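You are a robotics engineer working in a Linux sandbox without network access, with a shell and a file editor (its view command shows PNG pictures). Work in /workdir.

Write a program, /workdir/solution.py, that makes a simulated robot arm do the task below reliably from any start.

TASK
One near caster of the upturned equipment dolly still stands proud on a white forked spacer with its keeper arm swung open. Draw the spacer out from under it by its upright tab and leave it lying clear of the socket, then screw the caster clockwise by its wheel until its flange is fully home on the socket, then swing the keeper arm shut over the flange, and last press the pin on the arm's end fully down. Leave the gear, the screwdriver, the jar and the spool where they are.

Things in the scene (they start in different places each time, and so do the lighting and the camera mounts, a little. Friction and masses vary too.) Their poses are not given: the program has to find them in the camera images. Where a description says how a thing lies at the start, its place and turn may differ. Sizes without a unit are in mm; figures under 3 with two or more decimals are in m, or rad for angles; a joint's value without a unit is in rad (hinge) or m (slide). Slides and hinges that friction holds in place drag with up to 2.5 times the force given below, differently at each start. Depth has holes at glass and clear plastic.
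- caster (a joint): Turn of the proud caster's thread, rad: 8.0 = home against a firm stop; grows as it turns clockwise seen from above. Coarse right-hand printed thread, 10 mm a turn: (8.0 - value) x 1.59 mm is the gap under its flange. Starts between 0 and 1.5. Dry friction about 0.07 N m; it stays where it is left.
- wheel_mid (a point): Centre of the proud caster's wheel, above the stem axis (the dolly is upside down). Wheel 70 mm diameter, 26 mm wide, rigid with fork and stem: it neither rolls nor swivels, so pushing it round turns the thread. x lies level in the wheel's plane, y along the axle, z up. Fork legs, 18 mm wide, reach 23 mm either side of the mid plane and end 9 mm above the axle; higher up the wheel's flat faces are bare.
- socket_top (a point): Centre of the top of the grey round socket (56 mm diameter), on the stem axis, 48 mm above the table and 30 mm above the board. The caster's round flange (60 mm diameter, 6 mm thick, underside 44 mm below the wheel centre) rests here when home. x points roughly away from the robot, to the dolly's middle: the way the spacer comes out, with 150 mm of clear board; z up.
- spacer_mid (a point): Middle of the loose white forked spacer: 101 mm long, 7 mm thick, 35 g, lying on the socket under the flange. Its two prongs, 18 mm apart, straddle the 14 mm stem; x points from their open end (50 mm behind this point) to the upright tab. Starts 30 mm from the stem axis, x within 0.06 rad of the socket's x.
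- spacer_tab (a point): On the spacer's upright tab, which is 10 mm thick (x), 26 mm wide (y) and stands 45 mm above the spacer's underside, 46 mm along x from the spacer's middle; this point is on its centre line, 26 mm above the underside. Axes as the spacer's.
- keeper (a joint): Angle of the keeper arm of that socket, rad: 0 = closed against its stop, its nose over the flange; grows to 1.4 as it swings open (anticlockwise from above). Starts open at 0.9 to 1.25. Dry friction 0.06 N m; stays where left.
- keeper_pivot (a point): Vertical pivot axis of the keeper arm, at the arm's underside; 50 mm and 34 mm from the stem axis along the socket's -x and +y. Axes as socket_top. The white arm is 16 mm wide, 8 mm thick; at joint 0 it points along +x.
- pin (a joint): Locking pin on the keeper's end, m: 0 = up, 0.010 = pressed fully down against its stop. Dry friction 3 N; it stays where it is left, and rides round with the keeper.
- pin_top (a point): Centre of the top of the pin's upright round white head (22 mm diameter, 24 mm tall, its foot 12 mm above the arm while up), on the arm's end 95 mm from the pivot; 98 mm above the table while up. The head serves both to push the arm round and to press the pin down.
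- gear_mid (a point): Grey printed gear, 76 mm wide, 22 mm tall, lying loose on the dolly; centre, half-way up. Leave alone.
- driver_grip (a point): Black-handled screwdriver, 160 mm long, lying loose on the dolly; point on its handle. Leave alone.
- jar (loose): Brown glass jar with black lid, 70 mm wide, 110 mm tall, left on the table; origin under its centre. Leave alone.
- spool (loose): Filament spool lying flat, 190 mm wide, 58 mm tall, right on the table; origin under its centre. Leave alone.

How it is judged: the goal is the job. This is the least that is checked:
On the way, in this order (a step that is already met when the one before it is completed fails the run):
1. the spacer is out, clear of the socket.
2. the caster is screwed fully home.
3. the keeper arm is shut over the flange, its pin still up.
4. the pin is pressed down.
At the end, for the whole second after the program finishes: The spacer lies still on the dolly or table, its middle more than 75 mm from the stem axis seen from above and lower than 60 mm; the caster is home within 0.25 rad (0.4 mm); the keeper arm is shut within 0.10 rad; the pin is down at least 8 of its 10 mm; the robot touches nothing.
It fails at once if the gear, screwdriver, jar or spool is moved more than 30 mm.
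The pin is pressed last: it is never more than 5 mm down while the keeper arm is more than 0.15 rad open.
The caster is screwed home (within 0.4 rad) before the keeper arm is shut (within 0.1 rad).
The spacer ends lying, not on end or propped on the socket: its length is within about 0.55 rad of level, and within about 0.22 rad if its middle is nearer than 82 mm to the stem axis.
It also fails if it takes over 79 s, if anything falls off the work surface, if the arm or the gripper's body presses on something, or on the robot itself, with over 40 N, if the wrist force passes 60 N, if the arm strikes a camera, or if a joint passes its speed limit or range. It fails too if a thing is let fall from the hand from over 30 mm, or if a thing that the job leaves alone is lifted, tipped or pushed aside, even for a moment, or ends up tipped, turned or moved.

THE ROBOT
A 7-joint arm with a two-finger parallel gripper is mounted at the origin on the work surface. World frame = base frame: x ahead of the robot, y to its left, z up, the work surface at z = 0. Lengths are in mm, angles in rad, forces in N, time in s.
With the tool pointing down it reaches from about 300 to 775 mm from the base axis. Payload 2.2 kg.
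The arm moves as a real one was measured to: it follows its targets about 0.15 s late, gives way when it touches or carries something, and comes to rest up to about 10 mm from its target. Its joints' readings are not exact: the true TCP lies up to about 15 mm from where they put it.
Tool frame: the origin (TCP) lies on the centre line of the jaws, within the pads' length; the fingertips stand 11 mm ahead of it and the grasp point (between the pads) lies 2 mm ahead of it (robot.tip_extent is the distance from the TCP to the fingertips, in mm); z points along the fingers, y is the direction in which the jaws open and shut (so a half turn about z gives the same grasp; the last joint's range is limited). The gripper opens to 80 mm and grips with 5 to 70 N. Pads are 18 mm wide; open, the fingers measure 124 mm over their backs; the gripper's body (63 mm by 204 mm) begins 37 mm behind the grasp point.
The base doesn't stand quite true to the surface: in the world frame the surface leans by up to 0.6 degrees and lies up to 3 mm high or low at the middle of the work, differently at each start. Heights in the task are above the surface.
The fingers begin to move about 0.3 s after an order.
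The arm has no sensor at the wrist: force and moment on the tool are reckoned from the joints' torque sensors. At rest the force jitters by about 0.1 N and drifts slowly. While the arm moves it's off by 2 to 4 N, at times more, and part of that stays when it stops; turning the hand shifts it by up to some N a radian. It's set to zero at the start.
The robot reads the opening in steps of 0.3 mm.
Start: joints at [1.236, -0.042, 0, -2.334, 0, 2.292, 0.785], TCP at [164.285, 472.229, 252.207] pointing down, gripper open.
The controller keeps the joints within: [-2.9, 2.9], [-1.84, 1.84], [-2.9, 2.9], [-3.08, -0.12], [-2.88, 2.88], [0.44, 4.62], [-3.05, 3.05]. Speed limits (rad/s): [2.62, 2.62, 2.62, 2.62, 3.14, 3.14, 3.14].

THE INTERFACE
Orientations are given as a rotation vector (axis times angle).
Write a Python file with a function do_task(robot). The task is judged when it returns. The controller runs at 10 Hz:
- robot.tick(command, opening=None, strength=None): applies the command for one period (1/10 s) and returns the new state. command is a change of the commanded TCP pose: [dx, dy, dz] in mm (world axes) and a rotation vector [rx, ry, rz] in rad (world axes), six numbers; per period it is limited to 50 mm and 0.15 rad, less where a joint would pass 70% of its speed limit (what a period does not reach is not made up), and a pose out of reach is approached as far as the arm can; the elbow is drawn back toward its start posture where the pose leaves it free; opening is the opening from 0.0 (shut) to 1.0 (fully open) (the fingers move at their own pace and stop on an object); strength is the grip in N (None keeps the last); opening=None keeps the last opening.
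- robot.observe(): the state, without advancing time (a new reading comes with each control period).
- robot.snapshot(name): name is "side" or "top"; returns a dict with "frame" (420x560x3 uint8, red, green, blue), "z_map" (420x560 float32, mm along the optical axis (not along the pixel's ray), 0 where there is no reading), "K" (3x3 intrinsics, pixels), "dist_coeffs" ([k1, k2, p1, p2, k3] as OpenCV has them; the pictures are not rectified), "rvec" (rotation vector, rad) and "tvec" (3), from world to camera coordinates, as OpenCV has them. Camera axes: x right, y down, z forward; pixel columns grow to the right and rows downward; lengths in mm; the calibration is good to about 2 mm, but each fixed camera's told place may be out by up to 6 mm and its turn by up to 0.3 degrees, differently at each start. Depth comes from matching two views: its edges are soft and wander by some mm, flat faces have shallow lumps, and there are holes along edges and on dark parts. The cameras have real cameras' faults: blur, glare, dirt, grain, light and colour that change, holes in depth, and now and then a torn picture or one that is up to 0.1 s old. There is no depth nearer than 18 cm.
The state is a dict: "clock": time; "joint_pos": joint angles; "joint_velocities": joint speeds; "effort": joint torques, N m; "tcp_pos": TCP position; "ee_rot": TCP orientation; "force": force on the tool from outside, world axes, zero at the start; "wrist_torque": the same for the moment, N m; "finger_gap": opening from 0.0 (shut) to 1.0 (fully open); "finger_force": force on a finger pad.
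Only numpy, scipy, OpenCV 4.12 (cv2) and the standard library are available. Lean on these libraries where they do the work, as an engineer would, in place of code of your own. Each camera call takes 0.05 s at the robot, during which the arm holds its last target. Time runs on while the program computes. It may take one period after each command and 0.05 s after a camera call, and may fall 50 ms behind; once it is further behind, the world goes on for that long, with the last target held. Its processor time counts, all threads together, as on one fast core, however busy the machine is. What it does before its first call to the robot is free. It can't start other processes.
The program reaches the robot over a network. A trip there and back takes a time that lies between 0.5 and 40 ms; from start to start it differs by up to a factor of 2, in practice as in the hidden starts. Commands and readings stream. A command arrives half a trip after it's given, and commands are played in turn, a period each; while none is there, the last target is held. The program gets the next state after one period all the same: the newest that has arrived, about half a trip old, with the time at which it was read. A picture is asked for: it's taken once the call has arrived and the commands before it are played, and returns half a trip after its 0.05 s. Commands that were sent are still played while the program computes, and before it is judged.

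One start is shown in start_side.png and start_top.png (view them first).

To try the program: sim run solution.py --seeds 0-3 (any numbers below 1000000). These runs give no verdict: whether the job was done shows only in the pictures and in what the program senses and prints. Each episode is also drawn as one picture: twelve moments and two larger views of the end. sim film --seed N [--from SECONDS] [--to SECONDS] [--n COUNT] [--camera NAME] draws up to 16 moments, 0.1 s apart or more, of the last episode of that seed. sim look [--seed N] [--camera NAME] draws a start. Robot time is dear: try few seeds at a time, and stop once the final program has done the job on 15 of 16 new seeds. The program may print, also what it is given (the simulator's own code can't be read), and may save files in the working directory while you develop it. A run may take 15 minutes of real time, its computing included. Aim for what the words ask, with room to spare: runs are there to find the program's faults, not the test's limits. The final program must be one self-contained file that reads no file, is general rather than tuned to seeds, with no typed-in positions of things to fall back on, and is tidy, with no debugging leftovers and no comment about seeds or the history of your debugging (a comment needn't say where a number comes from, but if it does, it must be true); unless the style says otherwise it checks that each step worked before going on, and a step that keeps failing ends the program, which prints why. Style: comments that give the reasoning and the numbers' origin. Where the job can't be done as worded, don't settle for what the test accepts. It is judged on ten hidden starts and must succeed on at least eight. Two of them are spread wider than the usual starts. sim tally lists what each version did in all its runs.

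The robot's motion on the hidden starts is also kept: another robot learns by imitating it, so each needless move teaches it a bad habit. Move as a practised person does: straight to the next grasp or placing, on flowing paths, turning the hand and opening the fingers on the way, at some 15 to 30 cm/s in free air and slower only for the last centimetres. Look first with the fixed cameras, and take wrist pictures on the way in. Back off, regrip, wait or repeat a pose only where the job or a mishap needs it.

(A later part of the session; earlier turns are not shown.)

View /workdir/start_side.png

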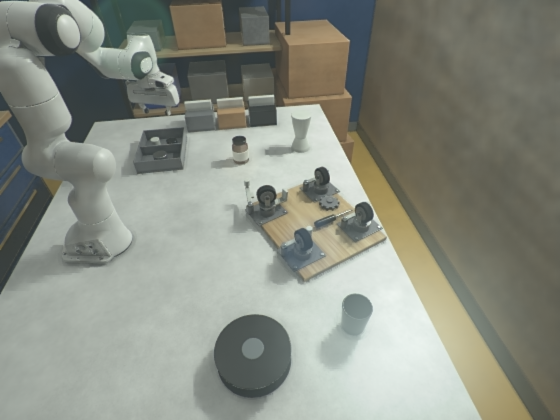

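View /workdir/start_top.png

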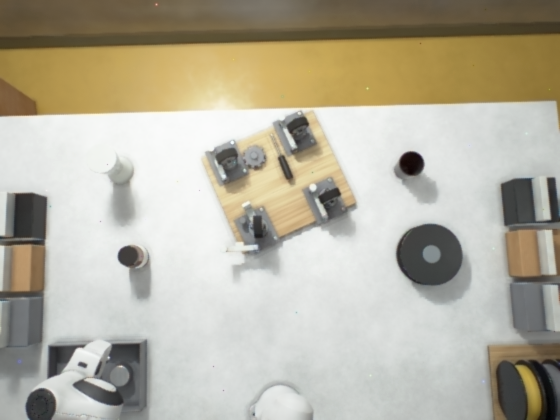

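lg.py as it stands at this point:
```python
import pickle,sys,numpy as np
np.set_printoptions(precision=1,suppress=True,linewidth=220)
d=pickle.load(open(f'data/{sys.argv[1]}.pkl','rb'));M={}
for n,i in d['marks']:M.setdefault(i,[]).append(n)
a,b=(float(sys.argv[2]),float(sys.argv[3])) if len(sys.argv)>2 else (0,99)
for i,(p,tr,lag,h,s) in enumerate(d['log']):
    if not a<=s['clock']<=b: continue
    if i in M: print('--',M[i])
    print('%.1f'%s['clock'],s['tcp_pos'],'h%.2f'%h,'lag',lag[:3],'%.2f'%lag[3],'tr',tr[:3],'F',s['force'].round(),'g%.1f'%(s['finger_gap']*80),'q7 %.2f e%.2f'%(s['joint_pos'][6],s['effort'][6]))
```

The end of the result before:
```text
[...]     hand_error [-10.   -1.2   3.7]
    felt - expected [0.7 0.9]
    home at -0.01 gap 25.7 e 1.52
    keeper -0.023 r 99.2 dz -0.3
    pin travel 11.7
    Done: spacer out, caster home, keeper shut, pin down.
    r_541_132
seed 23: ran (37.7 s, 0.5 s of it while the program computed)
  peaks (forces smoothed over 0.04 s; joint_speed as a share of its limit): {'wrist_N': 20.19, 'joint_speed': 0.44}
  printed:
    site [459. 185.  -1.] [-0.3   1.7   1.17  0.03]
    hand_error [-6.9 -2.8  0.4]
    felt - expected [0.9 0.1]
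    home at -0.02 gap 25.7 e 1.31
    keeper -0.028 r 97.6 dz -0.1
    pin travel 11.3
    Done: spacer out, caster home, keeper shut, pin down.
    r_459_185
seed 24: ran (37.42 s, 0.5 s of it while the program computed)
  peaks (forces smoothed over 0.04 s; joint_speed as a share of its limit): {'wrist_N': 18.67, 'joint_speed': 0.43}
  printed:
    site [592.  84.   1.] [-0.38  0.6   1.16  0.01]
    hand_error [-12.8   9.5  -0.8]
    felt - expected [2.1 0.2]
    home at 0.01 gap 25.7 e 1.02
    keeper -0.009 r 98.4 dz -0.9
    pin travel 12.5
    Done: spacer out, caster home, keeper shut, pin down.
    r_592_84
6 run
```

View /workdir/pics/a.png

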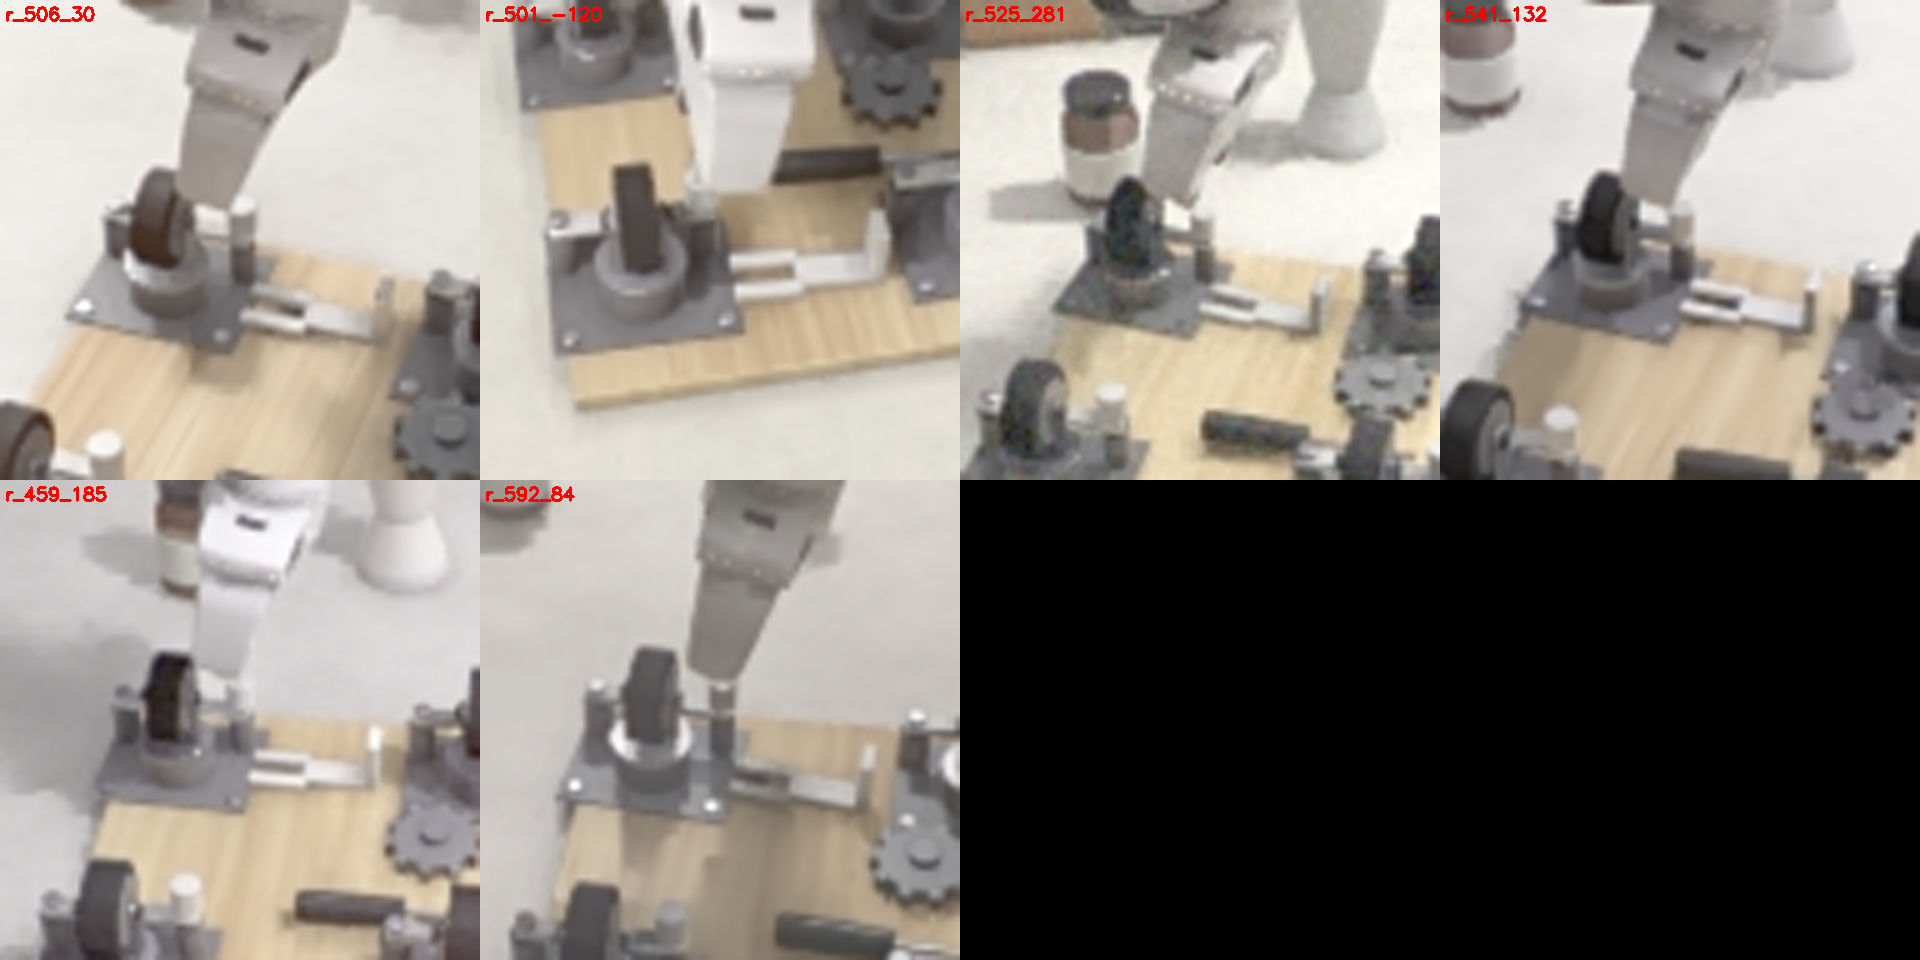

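```bash
cd /workdir; cat > kn.py <<'E'
import pickle,sys,numpy as np
for n in sys.argv[1:]:
    d=pickle.load(open(f'data/{n}.pkl','rb'));L=d['log'];F=np.array([l[4]['force'] for l in L]);out=[]
    for i in range(6,len(L)):
        j=np.linalg.norm(F[i]-np.median(F[i-4:i],0))
        if j>7.5: out.append('%.1f:%s%.0f%s'%(L[i][4]['clock'],[m for m,k in d['marks'] if k<=i][-1][:4],j,'' if max(l[4]['finger_force'] for l in L[i-4:i+1])>1 else '(FREE)'))
    print(n,' '.join(out))
E
python3 kn.py $(grep -o 'r_[0-9_-]*$' o.txt) r_615_-47 r_394_294 r_487_-22; python3 lg.py r_506_30 29.5 36|cut -c1-125; python3 lg.py r_501_-120 26.5 32|cut -c1-125
cat > ztail.py <<'E'

_pp=press_pin
def press_pin(arm,top):
    _pp(arm,top); S=_L['S']; arm.opening=0
    p=hand_pose(S.point(0,0,152),arm.pose[3]); arm.glide(raised(p,20),p); arm.hold(4)
    f=arm.state['force'][2]; zs=[]
    for i in range(24):
        arm.step(raised(arm.pose,-1.3)); zs.append(arm.position[2]-S.origin[2]-138)
        if len(zs)>8 and zs[-5]-zs[-1]<1: break
    print('touch z error',np.round(zs[-7:],1))
E
cat solution.py dbg_tail.py ztail.py > dbgz.py;  sim run dbgz.py --seeds 25-27 | grep -v drawn
```

```text
r_506_30 10.8:scre8 18.9:stem12 19.0:stem11 19.9:turn9 20.0:turn8 31.2:shut10 34.1:pres13 34.2:pres10 34.6:pres8 34.7:pres16 34.8:pres14
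r_501_-120 20.2:stem16 20.3:stem14 21.1:turn8 21.2:turn9 21.3:turn8 28.0:shut9 30.7:pres14 30.8:pres13 31.1:pres10 31.2:pres20 31.3:pres17 31.4:pres9
r_525_281 18.2:stem17 18.3:stem11 25.1:stem13 25.2:stem11 33.8:pres9 33.9:pres8 34.3:pres10 34.4:pres17 34.5:pres13
r_541_132 18.6:stem18 18.7:stem10 28.1:tigh8 31.5:shut8 31.6:shut8 33.7:pres13 33.8:pres9 34.3:pres16 34.4:pres12
r_459_185 19.2:stem16 19.3:stem13 20.1:turn11 20.2:turn9 32.4:shut10 32.5:shut8 34.6:pres12 34.7:pres11 35.1:pres9 35.2:pres18 35.3:pres16 35.4:pres8
r_592_84 11.4:scre10 15.2:stem9 15.3:stem10 19.3:stem14 19.4:stem11 20.6:turn8 31.5:shut8 32.5:shut8 34.3:pres8 34.4:pres8 34.8:pres9 34.9:pres16 35.0:pres14
r_615_-47 15.6:stem11 15.7:stem10 19.6:stem11 19.7:stem12 29.7:pres11 29.8:pres12 30.3:pres18 30.4:pres18
r_394_294 17.8:stem8 18.6:turn9 24.1:stem15 24.2:stem12 32.9:pres12 33.0:pres9 33.4:pres11 33.5:pres16 33.6:pres13
r_487_-22 11.5:scre9 16.2:stem8 16.3:stem9 20.0:stem10 20.1:stem10 21.0:turn9 30.2:pres14 30.3:pres13 30.6:pres13 30.7:pres24 30.8:pres18 30.9:pres8
29.5 [528.3 126.2 163.1] h0.91 lag [  8.4  -3.6 -10.8] -0.04 tr [0. 0. 0.] F [-0.  0.  0.] g55.9 q7 0.18 e0.32
29.6 [535.8 138.  149.4] h0.88 lag [ 4.3 -3.6 -9.1] -0.03 tr [ 0.8 -1.7 -1.1] F [ 2. -2. -2.] g55.9 q7 0.24 e0.28
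29.7 [540.1 145.  130.8] h0.86 lag [ 2.1 -3.  -4.9] -0.02 tr [ 1.3 -2.8 -1.5] F [ 3. -1. -3.] g55.9 q7 0.28 e0.26
29.8 [541.6 147.4 113.3] h0.84 lag [ 1.6 -1.9 -0.6] -0.02 tr [ 1.7 -3.3 -1.5] F [ 3. -0. -3.] g55.9 q7 0.30 e0.22
29.9 [542.7 147.1 100.7] h0.83 lag [ 0.9 -0.1  1.6] -0.01 tr [ 1.9 -3.3 -1.5] F [ 1. -0. -4.] g55.9 q7 0.31 e0.31
30.0 [543.7 146.4  93.7] h0.83 lag [0.  1.  1.6] -0.01 tr [ 1.9 -3.  -1.4] F [ 2. -0. -3.] g55.9 q7 0.31 e0.27
30.1 [544.6 146.1  91.1] h0.83 lag [-0.9  1.4  0.8] -0.01 tr [ 1.7 -2.6 -1.2] F [ 2. -2. -2.] g55.9 q7 0.31 e0.35
30.2 [545.4 146.2  91. ] h0.83 lag [-1.6  1.3 -0.1] -0.01 tr [ 1.3 -2.3 -1.3] F [ 2.  0. -2.] g55.9 q7 0.31 e0.29
30.3 [546.  146.4  91.5] h0.83 lag [-2.3  1.1 -0.5] -0.01 tr [ 0.7 -2.  -1.4] F [ 2. -1. -1.] g55.9 q7 0.31 e0.29
30.4 [546.1 146.4  91.6] h0.83 lag [-2.3  1.1 -0.6] -0.01 tr [ 0.7 -2.  -1.4] F [ 3. -1. -2.] g51.2 q7 0.31 e0.27
30.5 [546.  146.6  91.6] h0.83 lag [-2.3  0.9 -0.6] -0.01 tr [ 0.7 -2.  -1.4] F [ 3. -1. -2.] g41.9 q7 0.31 e0.26
30.6 [545.9 147.   91.6] h0.83 lag [-2.2  0.5 -0.6] -0.01 tr [ 0.7 -2.  -1.4] F [ 3. -1. -1.] g32.0 q7 0.32 e0.27
30.7 [545.8 147.5  91.6] h0.83 lag [-2.1  0.  -0.6] -0.01 tr [ 0.7 -2.  -1.4] F [3. 0. 0.] g22.1 q7 0.32 e0.26
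30.8 [545.7 147.6  91.6] h0.83 lag [-2.  -0.1 -0.6] -0.01 tr [ 0.7 -2.  -1.4] F [ 2. -1.  1.] g21.2 q7 0.32 e0.29
30.9 [545.8 147.6  91.6] h0.83 lag [-2.  -0.1 -0.6] -0.01 tr [ 0.7 -2.  -1.4] F [ 1. -1.  1.] g21.2 q7 0.32 e0.30
31.0 [545.8 147.6  91.6] h0.83 lag [-2.  -0.1 -0.6] -0.01 tr [ 0.7 -2.   2.6] F [ 1. -1.  1.] g21.2 q7 0.32 e0.33
31.1 [546.1 147.3  91.7] h0.82 lag [-1.8 -0.3 -0.8] -0.01 tr [ 0.7 -2.   2.6] F [-0.  0. -1.] g21.2 q7 0.32 e0.38
31.2 [546.9 146.3  92. ] h0.81 lag [-1.1 -0.7 -1.1] -0.02 tr [ 0.7 -2.   2.6] F [ 3.  2. -8.] g21.2 q7 0.33 e0.37
31.3 [549. 144.  92.] h0.78 lag [-0.5 -1.4 -1. ] -0.03 tr [ 0.7 -2.   2.6] F [ 2.  2. -7.] g21.2 q7 0.36 e0.35
31.4 [552.5 139.9  92. ] h0.72 lag [ 0.1 -1.9 -1. ] -0.04 tr [ 0.7 -2.   2.6] F [ 2.  2. -6.] g21.2 q7 0.39 e0.23
31.5 [556.9 133.8  92. ] h0.65 lag [ 0.5 -2.4 -1.1] -0.05 tr [ 0.7 -2.   2.6] F [ 0.  2. -6.] g21.2 q7 0.43 e0.31
31.6 [561.3 126.5  92. ] h0.56 lag [ 0.6 -2.6 -1. ] -0.06 tr [ 0.7 -2.   2.6] F [ 1.  3. -6.] g21.2 q7 0.48 e0.16
31.7 [565.3 118.5  91.9] h0.47 lag [ 0.5 -2.4 -1. ] -0.06 tr [ 0.7 -2.   2.6] F [ 2.  2. -4.] g21.2 q7 0.54 e0.11
31.8 [568.6 110.1  91.9] h0.38 lag [ 0.3 -2.2 -0.9] -0.06 tr [ 0.7 -2.   2.6] F [ 2. -0. -5.] g21.2 q7 0.59 e0.13
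31.9 [571.1 101.4  91.8] h0.29 lag [ 0.2 -2.  -0.8] -0.06 tr [ 0.7 -2.   2.6] F [ 4. -0. -4.] g21.2 q7 0.65 e0.03
32.0 [572.8  92.7  91.7] h0.20 lag [ 0.1 -1.9 -0.8] -0.06 tr [ 0.7 -2.   2.6] F [ 2.  1. -5.] g21.2 q7 0.70 e0.09
32.1 [573.7  83.9  91.6] h0.10 lag [-0.  -1.9 -0.7] -0.06 tr [ 0.7 -2.   2.6] F [ 2. -1. -6.] g21.2 q7 0.76 e0.06
32.2 [573.9  75.2  91.5] h0.01 lag [-0.3 -2.  -0.5] -0.06 tr [ 0.7 -2.   2.6] F [-1. -1. -5.] g21.2 q7 0.82 e0.14
32.3 [573.5  66.9  91. ] h-0.08 lag [-0.7 -2.2 -0.1] -0.07 tr [ 0.7 -2.   2.6] F [-1. -2.  0.] g21.2 q7 0.87 e0.05
32.4 [572.4  59.5  90.3] h-0.16 lag [-1.  -2.4  0.6] -0.07 tr [ 0.7 -2.   2.6] F [-3. -2. -1.] g21.2 q7 0.92 e0.13
32.5 [570.9  53.1  89.7] h-0.23 lag [-1.2 -2.3  1.3] -0.06 tr [ 0.7 -2.   3. ] F [-3. -4. -0.] g21.2 q7 0.97 e0.16
32.6 [569.3  47.9  89.7] h-0.29 lag [-1.2 -2.2  1.2] -0.06 tr [ 0.7 -2.   3.7] F [-2. -7. -1.] g21.2 q7 1.01 e0.19
32.7 [567.8  43.6  89.8] h-0.34 lag [-1.2 -1.7  1.1] -0.05 tr [ 0.7 -2.   4.4] F [ 0. -4. -3.] g21.2 q7 1.04 e0.18
32.8 [566.5  40.4  89.7] h-0.38 lag [-1.1 -1.2  1.2] -0.05 tr [ 0.7 -2.   5. ] F [-1. -6. -4.] g21.2 q7 1.07 e0.12
32.9 [565.6  38.2  89.8] h-0.40 lag [-1.2 -1.2  1.2] -0.04 tr [ 0.7 -2.   5. ] F [-1. -5. -4.] g21.2 q7 1.09 e0.14
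33.0 [565.   36.9  89.8] h-0.41 lag [-1.6 -2.1  1.1] -0.03 tr [ 0.7 -2.   5. ] F [ 2. -2. -3.] g21.2 q7 1.09 e0.08
33.1 [565.   36.8  89.8] h-0.41 lag [-2.7 -4.1  1.1] -0.02 tr [ 0.7 -2.   5. ] F [ 2. -2. -3.] g21.2 q7 1.10 e0.17
33.2 [564.9  36.6  89.8] h-0.41 lag [-3.8 -6.   1.1] -0.02 tr [ 0.7 -2.   5. ] F [ 3. -1. -4.] g21.2 q7 1.10 e0.14
-- ['press_pin']
33.3 [564.8  36.5  89.8] h-0.41 lag [-4.9 -7.8  1.2] -0.02 tr [ 0.7 -2.   5. ] F [ 5.  0. -4.] g20.9 q7 1.10 e0.09
33.4 [564.8  36.4  89.6] h-0.41 lag [-5.5 -8.8 -0.4] -0.02 tr [ 0.7 -2.   5. ] F [ 5.  0. -1.] g20.9 q7 1.10 e0.10
33.5 [564.8  36.4  89.4] h-0.42 lag [-5.5 -8.8 -3.7] -0.02 tr [ 0.7 -2.   5. ] F [3. 0. 1.] g20.9 q7 1.10 e0.15
33.6 [564.7  36.4  88.7] h-0.42 lag [-5.4 -8.7 -6.5] -0.02 tr [ 0.7 -2.   5. ] F [ 5. -2.  0.] g20.9 q7 1.10 e0.09
33.7 [564.6  36.3  87.7] h-0.42 lag [-5.3 -8.7 -9. ] -0.02 tr [ 0.7 -2.   5. ] F [ 6. -1.  1.] g20.9 q7 1.10 e0.11
33.8 [564.5  36.3  86.5] h-0.42 lag [ -5.2  -8.7 -11.3] -0.02 tr [ 0.7 -2.   5. ] F [ 6. -2.  2.] g20.9 q7 1.10 e0.13
33.9 [564.5  36.3  84.9] h-0.42 lag [ -5.2  -8.7 -13.2] -0.02 tr [ 0.7 -2.   5. ] F [ 6. -4.  4.] g20.9 q7 1.10 e0.12
34.0 [564.5  36.3  82. ] h-0.42 lag [ -5.2  -8.7 -13.8] -0.02 tr [ 0.7 -2.   5. ] F [ 7. -3.  1.] g20.9 q7 1.10 e0.10
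34.1 [564.6  36.3  79.7] h-0.42 lag [ -5.3  -8.7 -15. ] -0.02 tr [ 0.7 -2.   5. ] F [ 2. -2. 13.] g20.9 q7 1.10 e0.22
34.2 [564.6  36.3  79.7] h-0.42 lag [ -5.3  -8.7 -18.5] -0.02 tr [ 0.7 -2.   5. ] F [ 3. -2. 13.] g20.9 q7 1.10 e0.23
34.3 [564.5  36.3  79.7] h-0.42 lag [ -5.2  -8.7 -22. ] -0.02 tr [ 0.7 -2.   5. ] F [ 4. -2. 14.] g20.9 q7 1.10 e0.22
34.4 [564.5  36.3  79.5] h-0.42 lag [ -5.2  -8.7 -25.3] -0.02 tr [0. 0. 0.] F [ 5. -3. 15.] g20.9 q7 1.10 e0.16
34.5 [564.6  36.5  79.6] h-0.41 lag [ -2.5  -8.  -20.8] -0.02 tr [0. 0. 0.] F [ 4. -5. 16.] g20.9 q7 1.10 e0.14
34.6 [564.7  36.9  80. ] h-0.41 lag [  0.1  -5.5 -10.9] -0.01 tr [0. 0. 0.] F [ 5. -7.  8.] g20.9 q7 1.11 e0.13
34.7 [563.7  36.4  79.1] h-0.41 lag [ 1.  -3.2 -6.1] -0.01 tr [0. 0. 0.] F [ 4. -8. -1.] g25.7 q7 1.11 e-0.02
34.8 [561.5  34.7  76.4] h-0.41 lag [ 3.1 -1.6 -3.4] -0.01 tr [0. 0. 0.] F [  5. -10.  -2.] g35.0 q7 1.12 e-0.10
34.9 [561.1  33.9  75.4] h-0.42 lag [ 3.6 -0.8 -2.4] -0.01 tr [0. 0. 0.] F [ 5. -9. -3.] g44.9 q7 1.12 e-0.07
35.0 [561.1  34.   75.4] h-0.42 lag [ 3.6 -0.9 -0.9] -0.01 tr [0. 0. 0.] F [ 6. -8. -3.] g49.4 q7 1.12 e-0.07
35.1 [561.5  34.2  76.2] h-0.42 lag [ 3.2 -1.1  4.3] -0.01 tr [0. 0. 0.] F [ 6. -8. -4.] g50.0 q7 1.12 e-0.10
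35.2 [564.3  34.4  82.8] h-0.42 lag [ 0.3 -1.2  9.7] -0.01 tr [ 0.1 -0.3  0.1] F [ 4. -9. -5.] g50.0 q7 1.13 e-0.04
35.3 [568.   34.7  97. ] h-0.42 lag [-3.3 -1.5 10.7] -0.01 tr [-0.7 -0.7  0.2] F [ 4. -9. -3.] g50.0 q7 1.13 e-0.01
35.4 [569.   34.9 114.6] h-0.41 lag [-4.4 -1.7  6.9] -0.01 tr [-1.8 -1.1  0.3] F [  4. -10.  -3.] g50.0 q7 1.14 e-0.06
35.5 [567.9  34.5 129.2] h-0.41 lag [-3.2 -1.3  2.7] -0.01 tr [-2.6 -1.5  0.4] F [ 5. -9. -1.] g50.0 q7 1.14 e-0.06
35.6 [565.5  33.8 137.6] h-0.42 lag [-0.8 -0.7  1.1] -0.01 tr [-2.8 -1.6  0.4] F [ 4. -8. -3.] g50.0 q7 1.14 e-0.05
26.6 [499.3   3.1 115.3] h1.06 lag [-0.2 -1.8 -4.7] 0.06 tr [ 0.1 -1.9 -0.9] F [2. 2. 1.] g55.9 q7 0.01 e-0.01
26.7 [499.1   4.  104.7] h1.10 lag [-0.1 -1.5 -3.5] 0.05 tr [ 0.1 -2.3 -1. ] F [2. 2. 2.] g55.9 q7 -0.01 e-0.07
26.8 [499.    3.2  96. ] h1.12 lag [-0.  -0.2 -1.9] 0.04 tr [ 0.1 -2.4 -1.1] F [ 2.  1. -0.] g55.9 q7 -0.02 e-0.16
26.9 [499.    2.1  90.7] h1.13 lag [-0.1  1.  -0.3] 0.03 tr [ 0.1 -2.2 -1.2] F [0. 2. 0.] g55.9 q7 -0.02 e-0.21
27.0 [499.3   1.6  89.3] h1.14 lag [-0.4  1.5  0.1] 0.03 tr [ 0.  -1.8 -1.1] F [-1.  1.  0.] g55.9 q7 -0.03 e-0.29
27.1 [499.8   1.7  89.4] h1.14 lag [-0.8  1.3  0.1] 0.02 tr [-0.2 -1.4 -1.1] F [1. 1. 0.] g55.9 q7 -0.03 e-0.21
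27.2 [499.9   2.2  89.4] h1.14 lag [-1.   0.9  0.1] 0.02 tr [-0.2 -1.4 -1.1] F [ 0.  2. -0.] g51.2 q7 -0.03 e-0.22
27.3 [500.    2.4  89.3] h1.14 lag [-1.   0.7  0.1] 0.02 tr [-0.2 -1.4 -1.1] F [-0.  2.  0.] g41.9 q7 -0.03 e-0.26
27.4 [500.    2.4  89.3] h1.15 lag [-1.1  0.7  0.1] 0.02 tr [-0.2 -1.4 -1.1] F [0. 2. 1.] g32.0 q7 -0.03 e-0.20
27.5 [500.1   2.7  89.3] h1.15 lag [-1.1  0.4  0.2] 0.02 tr [-0.2 -1.4 -1.1] F [0. 2. 2.] g22.1 q7 -0.03 e-0.15
27.6 [500.1   2.7  89.3] h1.15 lag [-1.2  0.4  0.2] 0.01 tr [-0.2 -1.4 -1.1] F [1. 2. 2.] g21.5 q7 -0.03 e-0.15
27.7 [500.1   2.7  89.3] h1.15 lag [-1.2  0.4  0.2] 0.01 tr [-0.2 -1.4 -1.1] F [0. 3. 2.] g21.2 q7 -0.03 e-0.11
27.8 [500.2   2.7  89.2] h1.15 lag [-1.2  0.3  0.2] 0.01 tr [-0.2 -1.4  2.9] F [-1.  5.  3.] g21.2 q7 -0.03 e-0.03
27.9 [500.6   2.5  89.5] h1.15 lag [-1.   0.3 -0. ] 0.01 tr [-0.2 -1.4  2.9] F [-1.  5. -1.] g21.2 q7 -0.03 e0.12
28.0 [501.    2.1  89.8] h1.14 lag [ 0.5 -0.2 -0.4] -0.00 tr [-0.2 -1.4  2.9] F [-0.  4. -6.] g21.2 q7 -0.03 e0.39
28.1 [502.7   1.2  89.9] h1.12 lag [ 2.4 -1.1 -0.5] -0.03 tr [-0.2 -1.4  2.9] F [-0.  4. -6.] g21.2 q7 -0.03 e0.67
28.2 [507.3  -1.5  90. ] h1.06 lag [ 3.2 -1.5 -0.5] -0.04 tr [-0.2 -1.4  2.9] F [-1.  5. -5.] g21.2 q7 -0.00 e0.59
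28.3 [513.2  -5.6  90.1] h0.99 lag [ 4.1 -1.9 -0.7] -0.05 tr [-0.2 -1.4  2.9] F [-1.  4. -6.] g21.2 q7 0.04 e0.42
28.4 [519.6 -10.8  90.2] h0.90 lag [ 4.5 -2.2 -0.8] -0.06 tr [-0.2 -1.4  2.9] F [-2.  6. -5.] g21.2 q7 0.08 e0.37
28.5 [526.  -17.   90.3] h0.81 lag [ 4.4 -2.2 -0.9] -0.06 tr [-0.2 -1.4  2.9] F [ 0.  6. -4.] g21.2 q7 0.14 e0.52
28.6 [531.7 -23.8  90.4] h0.72 lag [ 4.4 -2.2 -1. ] -0.06 tr [-0.2 -1.4  2.9] F [-2.  6. -4.] g21.2 q7 0.19 e0.30
28.7 [536.7 -30.9  90.5] h0.62 lag [ 4.5 -2.2 -1.1] -0.06 tr [-0.2 -1.4  2.9] F [ 0.  6. -3.] g21.2 q7 0.24 e0.52
28.8 [541.1 -38.4  90.6] h0.53 lag [ 4.6 -2.4 -1.2] -0.06 tr [-0.2 -1.4  2.9] F [ 2.  7. -5.] g21.2 q7 0.30 e0.81
28.9 [544.6 -46.2  90.7] h0.44 lag [ 4.7 -2.7 -1.2] -0.06 tr [-0.2 -1.4  2.9] F [ 2.  4. -2.] g21.2 q7 0.35 e0.70
29.0 [547.4 -54.   90.7] h0.35 lag [ 4.7 -2.9 -1.3] -0.06 tr [-0.2 -1.4  2.9] F [ 1.  4. -1.] g21.2 q7 0.40 e0.69
29.1 [549.4 -61.6  90.8] h0.26 lag [ 4.6 -2.8 -1.3] -0.06 tr [-0.2 -1.4  2.9] F [ 2.  5. -3.] g21.2 q7 0.45 e0.81
29.2 [550.7 -68.5  90.9] h0.19 lag [ 4.5 -2.4 -1.4] -0.05 tr [-0.2 -1.4  2.9] F [ 3.  2. -2.] g21.2 q7 0.50 e0.95
29.3 [551.4 -74.1  90.9] h0.13 lag [ 4.5 -2.1 -1.4] -0.05 tr [-0.2 -1.4  2.9] F [ 2.  3. -2.] g21.2 q7 0.53 e0.91
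29.4 [551.6 -78.4  90.9] h0.08 lag [ 4.5 -2.  -1.5] -0.04 tr [-0.2 -1.4  2.9] F [ 1.  3. -2.] g21.2 q7 0.57 e0.80
29.5 [551.7 -81.5  90.9] h0.04 lag [ 4.5 -1.8 -1.5] -0.04 tr [-0.2 -1.4  2.9] F [ 2.  2. -3.] g21.2 q7 0.59 e0.93
29.6 [551.7 -83.9  90.9] h0.02 lag [ 4.5 -1.9 -1.5] -0.03 tr [-0.2 -1.4  2.9] F [ 2.  2. -0.] g21.2 q7 0.60 e0.95
29.7 [551.7 -84.5  91. ] h0.02 lag [ 4.4 -3.6 -1.6] -0.02 tr [-0.2 -1.4  2.9] F [ 2.  4. -2.] g21.2 q7 0.61 e1.05
29.8 [551.7 -84.6  91. ] h0.02 lag [ 4.3 -5.9 -1.6] -0.02 tr [-0.2 -1.4  2.9] F [ 2.  5. -1.] g21.2 q7 0.61 e1.11
29.9 [551.7 -84.8  91. ] h0.01 lag [ 4.1 -8.  -1.5] -0.02 tr [-0.2 -1.4  2.9] F [ 2.  7. -1.] g21.2 q7 0.61 e1.03
-- ['press_pin']
30.0 [551.7 -85.   91. ] h0.01 lag [  3.9 -10.2  -1.5] -0.02 tr [-0.2 -1.4  2.9] F [ 2. 10. -1.] g20.9 q7 0.61 e0.93
30.1 [551.7 -85.   90.7] h0.01 lag [  3.7 -11.4  -3. ] -0.02 tr [-0.2 -1.4  2.9] F [-1.  8.  2.] g20.9 q7 0.61 e0.80
30.2 [551.6 -85.   90.5] h0.01 lag [  3.8 -11.4  -6.3] -0.02 tr [-0.2 -1.4  2.9] F [1. 8. 4.] g20.9 q7 0.61 e0.94
30.3 [551.6 -85.   89.4] h0.01 lag [  3.8 -11.4  -8.7] -0.02 tr [-0.2 -1.4  2.9] F [2. 8. 3.] g20.9 q7 0.61 e1.02
30.4 [551.6 -85.1  86.9] h0.01 lag [  3.8 -11.3  -9.8] -0.02 tr [-0.2 -1.4  2.9] F [3. 8. 5.] g20.9 q7 0.61 e1.03
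30.5 [551.6 -85.1  83.6] h0.01 lag [  3.8 -11.3  -9.9] -0.02 tr [-0.2 -1.4  2.9] F [4. 8. 4.] g20.9 q7 0.61 e1.13
30.6 [551.7 -85.2  80.1] h0.01 lag [  3.7 -11.2  -9.9] -0.02 tr [-0.2 -1.4  2.9] F [3. 8. 9.] g20.9 q7 0.61 e1.00
30.7 [551.9 -85.2  79.7] h0.01 lag [  3.4 -11.2 -13. ] -0.02 tr [-0.2 -1.4  2.9] F [-5.  9. 16.] g20.9 q7 0.61 e0.94
30.8 [551.9 -85.2  79.7] h0.01 lag [  3.5 -11.1 -16.5] -0.02 tr [-0.2 -1.4  2.9] F [-5.  8. 16.] g20.9 q7 0.61 e0.87
30.9 [551.9 -85.2  79.6] h0.01 lag [  3.5 -11.2 -19.9] -0.02 tr [0. 0. 0.] F [-4.  8. 18.] g20.9 q7 0.61 e0.93
31.0 [551.9 -85.   79.6] h0.01 lag [  4.4 -10.2 -16.9] -0.01 tr [0. 0. 0.] F [-5.  5. 17.] g20.9 q7 0.61 e0.82
31.1 [551.8 -84.7  80. ] h0.01 lag [ 4.  -7.  -9.2] -0.01 tr [0. 0. 0.] F [-2.  3.  9.] g20.9 q7 0.61 e0.80
31.2 [551.5 -84.9  79.5] h0.01 lag [ 2.9 -4.4 -5.5] -0.01 tr [0. 0. 0.] F [ 4. -2.  1.] g25.7 q7 0.61 e0.82
31.3 [550.8 -86.5  78. ] h0.01 lag [ 3.6 -2.8 -4. ] -0.01 tr [0. 0. 0.] F [ 5. -2. -0.] g35.0 q7 0.61 e0.95
31.4 [550.5 -87.6  77.2] h0.01 lag [ 3.9 -1.7 -3.1] -0.01 tr [0. 0. 0.] F [ 8. -3.  1.] g44.9 q7 0.61 e1.23
31.5 [550.5 -87.6  77.1] h0.01 lag [ 3.9 -1.7 -1.6] -0.01 tr [0. 0. 0.] F [ 8. -3.  0.] g49.4 q7 0.61 e1.31
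31.6 [550.8 -87.3  77.9] h0.01 lag [ 3.5 -2.   3.7] -0.01 tr [0. 0. 0.] F [ 9. -3. -1.] g50.0 q7 0.61 e1.37
31.7 [553.6 -87.5  84. ] h0.01 lag [ 0.8 -1.7  9.5] -0.01 tr [ 0.2 -0.4  0.1] F [ 5. -1. -3.] g50.0 q7 0.61 e0.95
31.8 [557.1 -87.9  97.9] h0.01 lag [-2.7 -1.4 10.9] -0.01 tr [-0.5 -0.8  0.2] F [ 6. -2. -3.] g50.0 q7 0.61 e1.10
31.9 [558.4 -88.1 115.5] h0.01 lag [-4.  -1.2  7. ] -0.01 tr [-1.5 -1.1  0.3] F [ 8. -2.  1.] g50.0 q7 0.61 e1.24
32.0 [557.7 -88.3 130.3] h0.01 lag [-3.4 -1.   2.5] -0.01 tr [-2.3 -1.3  0.4] F [ 7. -2.  0.] g50.0 q7 0.61 e1.11
seed 25: ran (35.98 s, 0.43 s of it while the program computed)
  peaks (forces smoothed over 0.04 s; joint_speed as a share of its limit): {'wrist_N': 22.66, 'joint_speed': 0.43}
  printed:
    site [ 528. -213.    1.] [-0.28  0.72  1.11 -0.  ]
    hand_error [-11.7   6.    0.3]
    felt - expected [0.7 0.8]
    felt - expected [ 1.4 -0. ]
    home at -0.02 gap 25.7 e 1.38
    keeper -0.004 r 92.2 dz 0.7
    pin travel 10.9
    touch z error [11.1  9.8  8.3  7.6  7.6  7.5  7.4]
    Done: spacer out, caster home, keeper shut, pin down.
    r_528_-213
seed 26: ran (36.37 s, 0.48 s of it while the program computed)
  peaks (forces smoothed over 0.04 s; joint_speed as a share of its limit): {'wrist_N': 21.18, 'joint_speed': 0.43}
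  printed:
    site [ 508. -135.    0.] [-0.17  1.46  1.16  0.06]
    hand_error [-15.3   5.7   4.9]
    felt - expected [ 0.3 -1. ]
    felt - expected [ 1.4 -1.5]
    home at -0.02 gap 25.7 e 1.76
    keeper -0.000 r 91.9 dz 0.9
    pin travel 10.5
    touch z error [11.9 10.5  9.2  9.2  9.2  9.1  9. ]
    Done: spacer out, caster home, keeper shut, pin down.
    r_508_-135
seed 27: ran (36.83 s, 0.53 s of it while the program computed)
  peaks (forces smoothed over 0.04 s; joint_speed as a share of its limit): {'wrist_N': 22.89, 'joint_speed': 0.43}
  printed:
    site [ 585. -144.    0.] [0.41 0.95 1.1  0.03]
    hand_error [-4.7  1.2 -3. ]
    felt - expected [1.1 0.3]
    home at 0.01 gap 25.7 e 1.00
    keeper 0.012 r 91.3 dz 1.3
    pin travel 10.3
    touch z error [7.7 6.4 5.1 4.8 4.8 4.7 4.6]
    Done: spacer out, caster home, keeper shut, pin down.
    r_585_-144
3 run
```

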